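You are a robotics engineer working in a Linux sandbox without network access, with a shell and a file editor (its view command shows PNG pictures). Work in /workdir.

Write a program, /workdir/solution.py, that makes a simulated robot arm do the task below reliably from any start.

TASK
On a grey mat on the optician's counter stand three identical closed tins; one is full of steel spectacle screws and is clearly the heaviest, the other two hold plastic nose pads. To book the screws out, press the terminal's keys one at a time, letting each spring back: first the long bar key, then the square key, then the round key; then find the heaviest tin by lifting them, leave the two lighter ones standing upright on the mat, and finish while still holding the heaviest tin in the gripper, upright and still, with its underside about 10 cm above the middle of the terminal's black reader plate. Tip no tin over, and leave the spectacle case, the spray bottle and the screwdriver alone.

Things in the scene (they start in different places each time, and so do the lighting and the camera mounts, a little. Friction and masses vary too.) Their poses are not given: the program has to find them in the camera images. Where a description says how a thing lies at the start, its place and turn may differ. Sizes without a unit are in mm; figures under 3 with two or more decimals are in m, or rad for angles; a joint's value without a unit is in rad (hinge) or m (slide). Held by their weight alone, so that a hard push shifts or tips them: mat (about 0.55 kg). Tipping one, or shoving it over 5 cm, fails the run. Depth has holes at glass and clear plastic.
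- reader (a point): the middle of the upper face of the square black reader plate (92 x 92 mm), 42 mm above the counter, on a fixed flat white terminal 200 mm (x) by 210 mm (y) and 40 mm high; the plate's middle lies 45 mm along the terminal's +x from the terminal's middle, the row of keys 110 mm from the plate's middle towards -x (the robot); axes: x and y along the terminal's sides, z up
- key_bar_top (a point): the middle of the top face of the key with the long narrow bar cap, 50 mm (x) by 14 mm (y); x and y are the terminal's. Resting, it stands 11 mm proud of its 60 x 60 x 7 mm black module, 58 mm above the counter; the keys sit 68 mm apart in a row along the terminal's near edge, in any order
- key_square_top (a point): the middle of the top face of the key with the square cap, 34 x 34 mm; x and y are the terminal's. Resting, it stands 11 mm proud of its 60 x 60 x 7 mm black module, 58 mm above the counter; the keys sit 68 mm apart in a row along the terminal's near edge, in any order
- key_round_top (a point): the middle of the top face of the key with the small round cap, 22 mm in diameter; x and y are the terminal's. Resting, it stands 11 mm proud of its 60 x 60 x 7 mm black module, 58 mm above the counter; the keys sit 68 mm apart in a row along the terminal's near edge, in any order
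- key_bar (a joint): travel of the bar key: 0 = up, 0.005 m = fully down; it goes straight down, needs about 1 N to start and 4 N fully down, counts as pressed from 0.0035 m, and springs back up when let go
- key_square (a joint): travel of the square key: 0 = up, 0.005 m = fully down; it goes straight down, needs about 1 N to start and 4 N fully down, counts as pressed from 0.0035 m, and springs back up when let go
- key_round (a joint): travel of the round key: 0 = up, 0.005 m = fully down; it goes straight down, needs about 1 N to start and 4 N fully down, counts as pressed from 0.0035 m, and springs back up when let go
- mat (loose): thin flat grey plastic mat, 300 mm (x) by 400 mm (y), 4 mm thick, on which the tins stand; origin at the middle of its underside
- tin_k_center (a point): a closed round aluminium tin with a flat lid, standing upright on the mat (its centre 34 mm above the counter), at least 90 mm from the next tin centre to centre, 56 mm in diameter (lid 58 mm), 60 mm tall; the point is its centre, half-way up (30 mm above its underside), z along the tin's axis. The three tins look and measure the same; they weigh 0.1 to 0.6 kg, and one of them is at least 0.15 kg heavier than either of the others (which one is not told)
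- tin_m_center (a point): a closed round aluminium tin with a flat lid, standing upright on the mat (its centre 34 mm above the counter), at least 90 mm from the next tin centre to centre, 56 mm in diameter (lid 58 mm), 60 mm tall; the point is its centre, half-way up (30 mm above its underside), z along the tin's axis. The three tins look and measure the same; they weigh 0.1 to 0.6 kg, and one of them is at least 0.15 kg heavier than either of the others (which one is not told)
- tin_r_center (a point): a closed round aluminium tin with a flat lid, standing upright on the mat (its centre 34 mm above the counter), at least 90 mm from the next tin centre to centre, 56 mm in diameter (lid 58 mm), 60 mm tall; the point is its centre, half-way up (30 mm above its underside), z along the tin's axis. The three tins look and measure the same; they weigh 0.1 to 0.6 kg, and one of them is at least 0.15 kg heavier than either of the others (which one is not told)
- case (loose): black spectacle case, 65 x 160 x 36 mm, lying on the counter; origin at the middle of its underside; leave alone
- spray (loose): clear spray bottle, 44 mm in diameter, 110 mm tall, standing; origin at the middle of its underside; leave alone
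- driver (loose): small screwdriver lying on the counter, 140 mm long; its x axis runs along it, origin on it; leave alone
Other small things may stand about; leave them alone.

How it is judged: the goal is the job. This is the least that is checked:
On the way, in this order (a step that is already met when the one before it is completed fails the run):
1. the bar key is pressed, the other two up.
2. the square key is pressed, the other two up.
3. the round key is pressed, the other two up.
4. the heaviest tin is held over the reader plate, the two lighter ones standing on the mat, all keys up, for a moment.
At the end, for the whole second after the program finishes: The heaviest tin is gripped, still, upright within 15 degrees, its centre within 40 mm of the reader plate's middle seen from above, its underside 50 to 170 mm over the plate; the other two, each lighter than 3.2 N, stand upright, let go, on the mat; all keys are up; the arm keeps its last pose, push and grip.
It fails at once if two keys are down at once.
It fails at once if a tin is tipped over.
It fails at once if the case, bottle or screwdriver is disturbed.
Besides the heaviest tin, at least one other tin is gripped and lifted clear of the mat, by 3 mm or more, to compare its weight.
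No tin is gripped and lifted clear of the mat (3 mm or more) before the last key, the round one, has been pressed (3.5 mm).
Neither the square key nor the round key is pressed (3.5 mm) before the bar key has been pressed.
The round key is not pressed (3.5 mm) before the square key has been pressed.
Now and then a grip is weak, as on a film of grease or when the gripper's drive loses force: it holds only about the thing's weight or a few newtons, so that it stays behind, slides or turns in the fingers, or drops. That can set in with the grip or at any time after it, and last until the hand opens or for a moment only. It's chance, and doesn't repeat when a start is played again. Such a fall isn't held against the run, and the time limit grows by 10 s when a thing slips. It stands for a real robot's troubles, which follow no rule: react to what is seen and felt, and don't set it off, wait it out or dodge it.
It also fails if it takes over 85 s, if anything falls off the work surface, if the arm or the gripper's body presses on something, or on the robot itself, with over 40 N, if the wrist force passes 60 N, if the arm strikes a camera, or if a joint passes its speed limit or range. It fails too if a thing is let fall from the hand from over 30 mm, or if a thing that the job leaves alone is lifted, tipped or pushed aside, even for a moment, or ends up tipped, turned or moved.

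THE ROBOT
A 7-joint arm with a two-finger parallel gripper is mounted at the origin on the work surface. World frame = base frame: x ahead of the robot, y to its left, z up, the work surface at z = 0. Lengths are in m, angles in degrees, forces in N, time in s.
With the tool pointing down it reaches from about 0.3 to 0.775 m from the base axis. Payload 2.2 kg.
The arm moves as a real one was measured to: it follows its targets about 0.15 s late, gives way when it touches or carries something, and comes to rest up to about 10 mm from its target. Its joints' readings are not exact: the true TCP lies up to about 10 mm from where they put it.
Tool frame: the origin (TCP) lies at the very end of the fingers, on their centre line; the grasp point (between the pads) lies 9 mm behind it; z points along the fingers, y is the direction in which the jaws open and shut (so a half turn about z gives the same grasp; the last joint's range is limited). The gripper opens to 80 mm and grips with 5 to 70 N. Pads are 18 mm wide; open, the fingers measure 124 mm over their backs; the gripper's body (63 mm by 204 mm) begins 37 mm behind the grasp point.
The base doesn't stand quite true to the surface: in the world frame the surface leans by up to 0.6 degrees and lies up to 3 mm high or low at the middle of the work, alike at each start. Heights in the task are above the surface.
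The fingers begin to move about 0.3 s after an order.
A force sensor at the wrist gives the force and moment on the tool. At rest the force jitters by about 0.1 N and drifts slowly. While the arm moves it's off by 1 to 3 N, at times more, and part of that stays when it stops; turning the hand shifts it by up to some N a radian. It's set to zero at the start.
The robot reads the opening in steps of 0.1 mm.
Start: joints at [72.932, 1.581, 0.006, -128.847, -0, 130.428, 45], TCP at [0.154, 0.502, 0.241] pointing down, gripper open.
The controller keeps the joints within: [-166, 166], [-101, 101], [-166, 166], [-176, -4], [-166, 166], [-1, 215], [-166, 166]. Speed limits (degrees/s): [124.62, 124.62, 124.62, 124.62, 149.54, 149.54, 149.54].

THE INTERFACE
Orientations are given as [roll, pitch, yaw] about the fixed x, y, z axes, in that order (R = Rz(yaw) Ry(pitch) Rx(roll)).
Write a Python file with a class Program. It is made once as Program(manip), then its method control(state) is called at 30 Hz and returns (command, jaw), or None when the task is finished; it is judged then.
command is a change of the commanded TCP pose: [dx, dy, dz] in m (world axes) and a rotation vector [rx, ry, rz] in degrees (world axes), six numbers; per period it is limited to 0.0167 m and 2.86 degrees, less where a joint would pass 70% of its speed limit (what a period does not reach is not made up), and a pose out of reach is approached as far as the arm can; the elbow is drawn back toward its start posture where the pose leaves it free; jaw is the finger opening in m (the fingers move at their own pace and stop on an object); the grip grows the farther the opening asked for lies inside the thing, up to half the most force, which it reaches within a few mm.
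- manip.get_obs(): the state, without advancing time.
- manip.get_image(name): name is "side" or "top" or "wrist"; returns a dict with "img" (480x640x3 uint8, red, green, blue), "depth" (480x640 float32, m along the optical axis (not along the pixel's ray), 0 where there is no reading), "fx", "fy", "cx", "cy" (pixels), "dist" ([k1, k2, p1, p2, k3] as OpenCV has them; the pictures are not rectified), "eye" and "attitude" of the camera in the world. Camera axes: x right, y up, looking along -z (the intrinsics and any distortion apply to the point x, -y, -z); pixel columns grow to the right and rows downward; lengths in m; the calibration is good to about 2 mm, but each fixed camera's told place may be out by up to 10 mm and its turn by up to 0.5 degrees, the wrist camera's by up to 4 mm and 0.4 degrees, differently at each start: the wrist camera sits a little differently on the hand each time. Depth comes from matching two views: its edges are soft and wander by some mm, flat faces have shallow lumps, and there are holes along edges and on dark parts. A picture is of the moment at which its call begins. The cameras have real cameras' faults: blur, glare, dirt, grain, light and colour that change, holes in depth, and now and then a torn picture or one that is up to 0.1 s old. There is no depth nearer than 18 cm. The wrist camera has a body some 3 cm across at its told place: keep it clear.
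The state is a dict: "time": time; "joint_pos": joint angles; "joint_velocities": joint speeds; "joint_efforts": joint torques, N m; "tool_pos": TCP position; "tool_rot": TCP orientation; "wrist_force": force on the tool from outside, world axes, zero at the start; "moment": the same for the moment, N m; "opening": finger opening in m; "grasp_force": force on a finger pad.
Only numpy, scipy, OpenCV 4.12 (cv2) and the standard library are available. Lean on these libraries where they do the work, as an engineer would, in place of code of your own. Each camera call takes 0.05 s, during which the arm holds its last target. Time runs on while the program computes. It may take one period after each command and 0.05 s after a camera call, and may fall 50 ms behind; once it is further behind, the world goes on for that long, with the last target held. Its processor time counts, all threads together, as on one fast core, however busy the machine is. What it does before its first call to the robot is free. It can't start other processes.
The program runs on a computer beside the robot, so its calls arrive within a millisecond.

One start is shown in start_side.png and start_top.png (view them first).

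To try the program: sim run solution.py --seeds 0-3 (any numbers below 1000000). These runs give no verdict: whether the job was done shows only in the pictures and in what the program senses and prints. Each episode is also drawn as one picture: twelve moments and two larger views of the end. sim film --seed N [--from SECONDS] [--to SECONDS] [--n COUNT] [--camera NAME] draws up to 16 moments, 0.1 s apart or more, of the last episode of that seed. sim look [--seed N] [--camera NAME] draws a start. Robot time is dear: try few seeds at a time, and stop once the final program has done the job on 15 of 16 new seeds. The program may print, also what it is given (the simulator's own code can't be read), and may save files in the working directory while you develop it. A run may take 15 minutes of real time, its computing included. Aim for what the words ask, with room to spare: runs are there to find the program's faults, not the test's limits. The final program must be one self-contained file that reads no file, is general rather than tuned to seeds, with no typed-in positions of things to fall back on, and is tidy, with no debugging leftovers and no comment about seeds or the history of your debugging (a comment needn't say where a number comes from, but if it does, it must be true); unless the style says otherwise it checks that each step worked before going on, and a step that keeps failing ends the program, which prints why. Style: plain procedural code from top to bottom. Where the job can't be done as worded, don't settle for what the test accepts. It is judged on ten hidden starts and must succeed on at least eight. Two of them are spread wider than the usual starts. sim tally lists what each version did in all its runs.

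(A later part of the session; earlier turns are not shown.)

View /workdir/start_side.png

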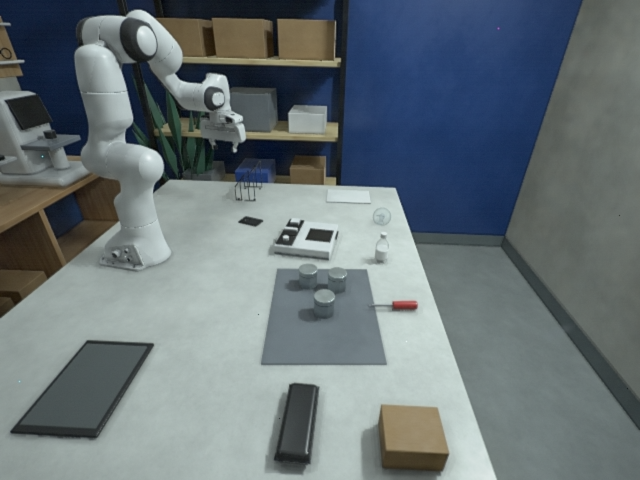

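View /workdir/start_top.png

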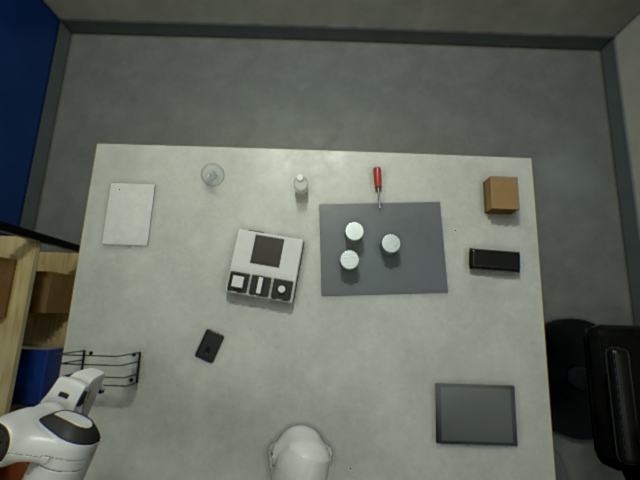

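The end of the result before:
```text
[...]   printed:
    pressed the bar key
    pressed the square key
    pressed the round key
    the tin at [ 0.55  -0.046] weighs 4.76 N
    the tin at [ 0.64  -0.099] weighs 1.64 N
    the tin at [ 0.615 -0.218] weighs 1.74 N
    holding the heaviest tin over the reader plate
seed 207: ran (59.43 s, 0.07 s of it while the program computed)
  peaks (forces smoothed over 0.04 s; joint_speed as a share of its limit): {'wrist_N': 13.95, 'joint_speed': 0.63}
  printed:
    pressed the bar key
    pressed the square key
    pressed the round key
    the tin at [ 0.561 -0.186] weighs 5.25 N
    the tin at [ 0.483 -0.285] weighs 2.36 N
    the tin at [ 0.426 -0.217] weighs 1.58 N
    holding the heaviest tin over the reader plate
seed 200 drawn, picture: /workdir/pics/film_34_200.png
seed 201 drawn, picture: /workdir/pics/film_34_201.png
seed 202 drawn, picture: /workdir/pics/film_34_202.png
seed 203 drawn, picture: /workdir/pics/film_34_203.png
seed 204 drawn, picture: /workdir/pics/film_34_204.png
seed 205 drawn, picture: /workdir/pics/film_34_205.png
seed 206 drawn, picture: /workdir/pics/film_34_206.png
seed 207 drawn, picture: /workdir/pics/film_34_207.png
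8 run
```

```bash
cd /workdir; sim run solution.py --seeds 208-215; sim tally | tail -2; python3 - <<'E'
import cv2,numpy as np,glob
e=[cv2.resize(cv2.imread(sorted(glob.glob(f'pics/film_*_{s}.png'))[-1])[675:],(600,225),interpolation=cv2.INTER_AREA) for s in range(200,216)]
e+=[e[0]*0]*2
cv2.imwrite('a.png',np.vstack([np.hstack(e[i:i+3]) for i in range(0,18,3)]))
E
```

View /workdir/a.png

```text
seed 208: ran (64.38 s, 0.07 s of it while the program computed)
  peaks (forces smoothed over 0.04 s; joint_speed as a share of its limit): {'wrist_N': 13.51, 'joint_speed': 0.56}
  printed:
    pressed the bar key
    pressed the square key
    pressed the round key
    the grip weakened during the lift
    the tin at [ 0.511 -0.066] weighs 2.26 N
    the tin at [ 0.624 -0.054] weighs 5.80 N
    the tin at [ 0.652 -0.176] weighs 2.59 N
    holding the heaviest tin over the reader plate
seed 209: ran (55.17 s, 0.05 s of it while the program computed)
  peaks (forces smoothed over 0.04 s; joint_speed as a share of its limit): {'wrist_N': 12.82, 'joint_speed': 0.68}
  printed:
    pressed the bar key
    pressed the square key
    pressed the round key
    the tin at [ 0.602 -0.047] weighs 5.12 N
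    the tin at [ 0.547 -0.12 ] weighs 2.36 N
    the tin at [ 0.615 -0.248] weighs 1.53 N
    holding the heaviest tin over the reader plate
seed 210: ran (56.36 s, 0.07 s of it while the program computed)
  peaks (forces smoothed over 0.04 s; joint_speed as a share of its limit): {'wrist_N': 14.98, 'joint_speed': 0.56}
  printed:
    pressed the bar key
    pressed the square key
    pressed the round key
    the tin at [ 0.656 -0.007] weighs 4.82 N
    the tin at [ 0.69  -0.139] weighs 1.65 N
    the tin at [ 0.534 -0.164] weighs 1.37 N
    holding the heaviest tin over the reader plate
seed 211: ran (56.73 s, 0.08 s of it while the program computed)
  peaks (forces smoothed over 0.04 s; joint_speed as a share of its limit): {'wrist_N': 14.29, 'joint_speed': 0.69}
  printed:
    pressed the bar key
    pressed the square key
    pressed the round key
    the tin at [ 0.449 -0.082] weighs 5.25 N
    the tin at [ 0.556 -0.076] weighs 1.76 N
    the tin at [ 0.465 -0.21 ] weighs 2.34 N
    holding the heaviest tin over the reader plate
seed 212: ran (58.83 s, 0.1 s of it while the program computed)
  peaks (forces smoothed over 0.04 s; joint_speed as a share of its limit): {'wrist_N': 12.56, 'joint_speed': 0.67}
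  printed:
    pressed the bar key
    pressed the square key
    pressed the round key
    the tin at [ 0.478 -0.172] weighs 1.76 N
    the tin at [ 0.451 -0.306] weighs 5.13 N
    the tin at [ 0.619 -0.353] weighs 1.76 N
    holding the heaviest tin over the reader plate
seed 213: ran (55.68 s, 0.1 s of it while the program computed)
  peaks (forces smoothed over 0.04 s; joint_speed as a share of its limit): {'wrist_N': 12.29, 'joint_speed': 0.55}
  printed:
    pressed the bar key
    pressed the square key
    pressed the round key
    the tin at [ 0.532 -0.004] weighs 5.02 N
    the tin at [ 0.626 -0.025] weighs 1.77 N
    the tin at [ 0.565 -0.242] weighs 1.99 N
    holding the heaviest tin over the reader plate
seed 214: ran (56.15 s, 0.07 s of it while the program computed)
  peaks (forces smoothed over 0.04 s; joint_speed as a share of its limit): {'wrist_N': 12.73, 'joint_speed': 0.56}
  printed:
    pressed the bar key
    pressed the square key
    pressed the round key
    the tin at [ 0.589 -0.005] weighs 5.64 N
    the tin at [ 0.578 -0.133] weighs 1.52 N
    the tin at [ 0.446 -0.126] weighs 2.54 N
    holding the heaviest tin over the reader plate
seed 215: ran (55.97 s, 0.08 s of it while the program computed)
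  peaks (forces smoothed over 0.04 s; joint_speed as a share of its limit): {'wrist_N': 12.32, 'joint_speed': 0.56}
  printed:
    pressed the bar key
    pressed the square key
    pressed the round key
    the tin at [ 0.529 -0.045] weighs 4.70 N
    the tin at [ 0.671 -0.047] weighs 2.33 N
    the tin at [ 0.488 -0.238] weighs 1.96 N
    holding the heaviest tin over the reader plate
seed 208 drawn, picture: /workdir/pics/film_42_208.png
seed 209 drawn, picture: /workdir/pics/film_42_209.png
seed 210 drawn, picture: /workdir/pics/film_42_210.png
seed 211 drawn, picture: /workdir/pics/film_42_211.png
seed 212 drawn, picture: /workdir/pics/film_42_212.png
seed 213 drawn, picture: /workdir/pics/film_42_213.png
seed 214 drawn, picture: /workdir/pics/film_42_214.png
seed 215 drawn, picture: /workdir/pics/film_42_215.png
8 run
version 6, solution.py: 8 runs, on seeds 100-107; peak wrist force 14 N, highest fall 0 mm, largest shift of a thing to be left alone 0 mm
version 7, solution.py as it stands: 16 runs, on seeds 200-215; peak wrist force 15 N, highest fall 0 mm, largest shift of a thing to be left alone 0 mm
```

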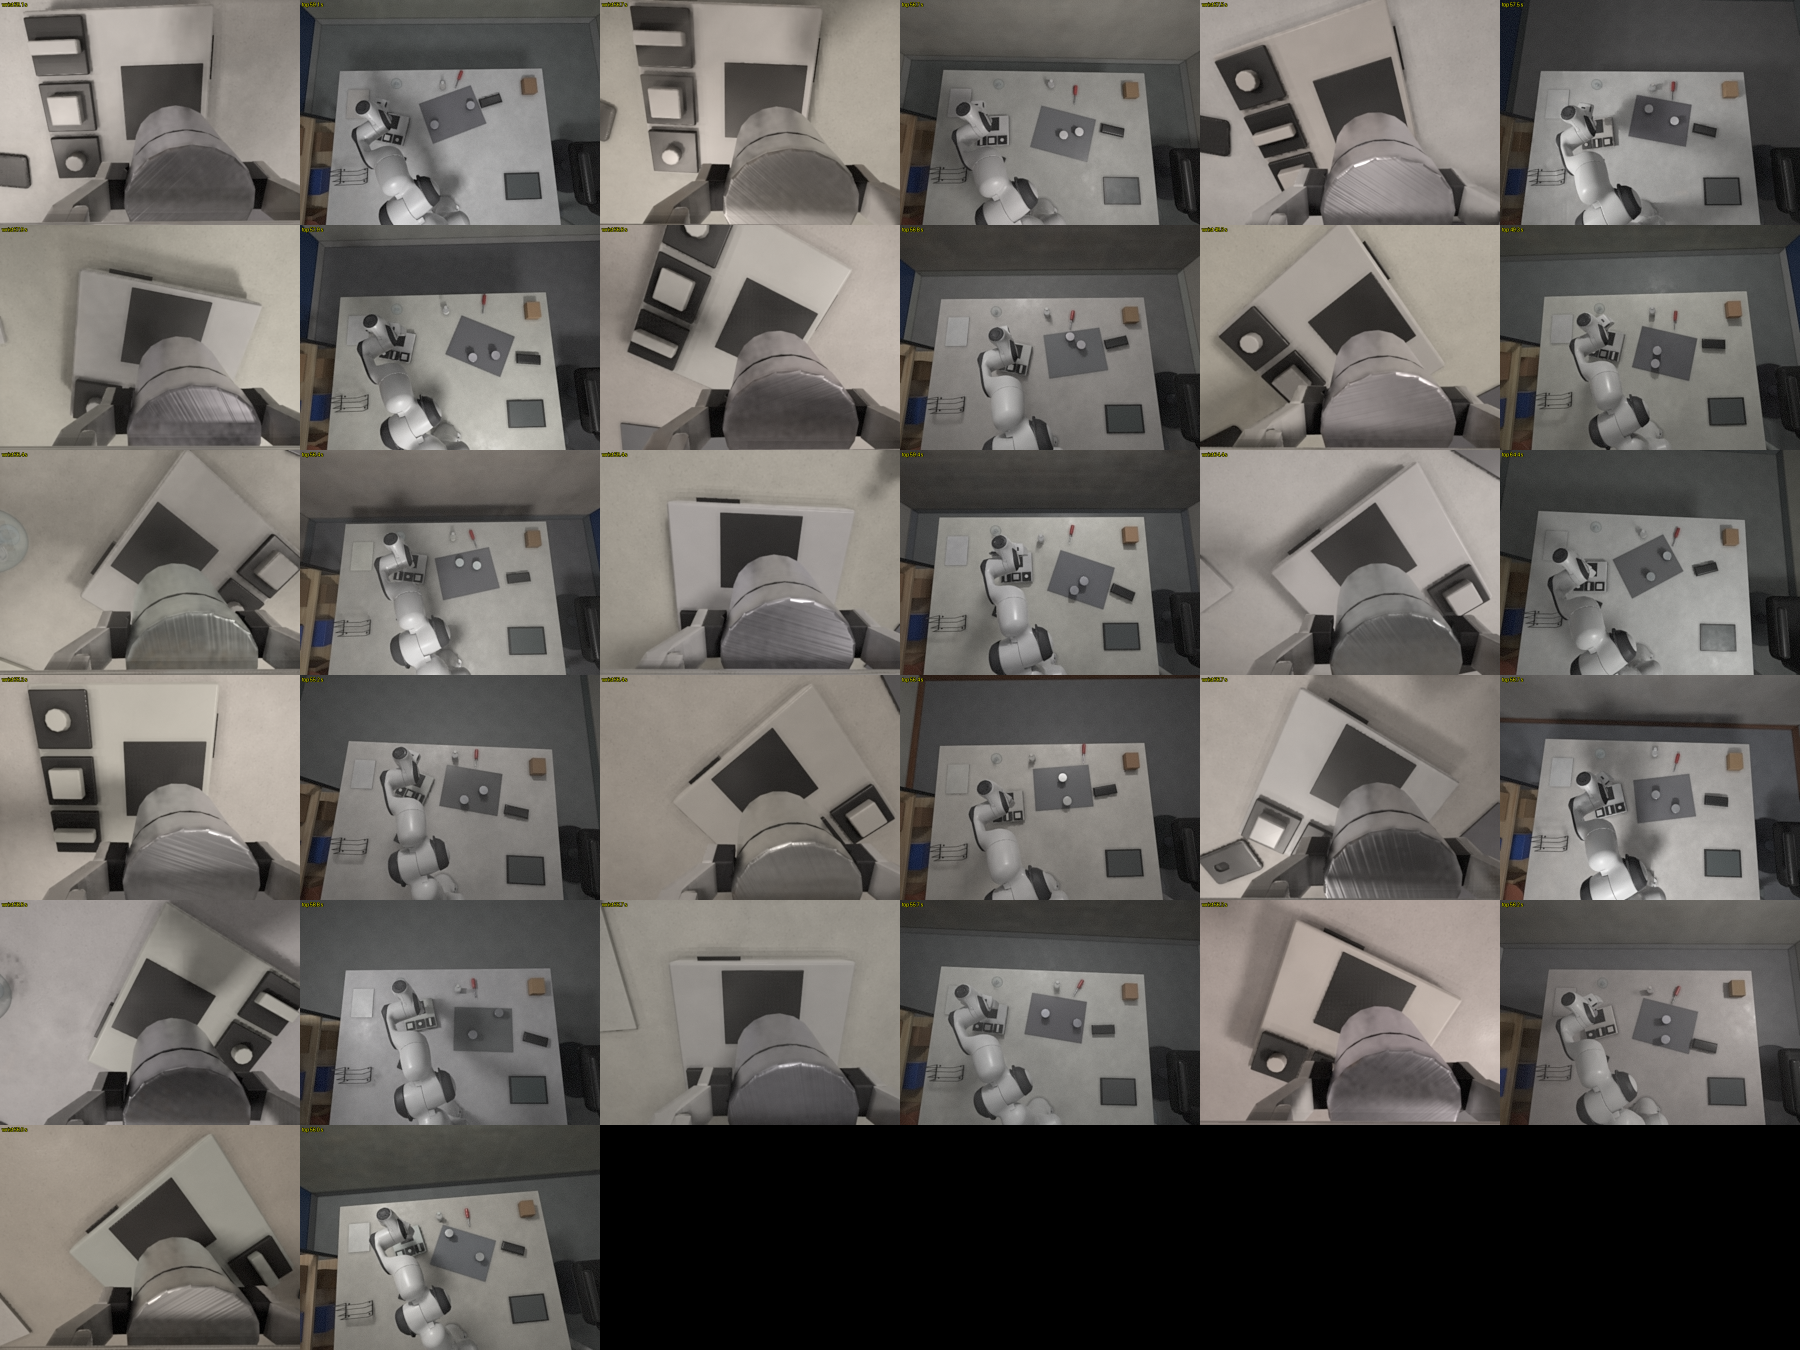

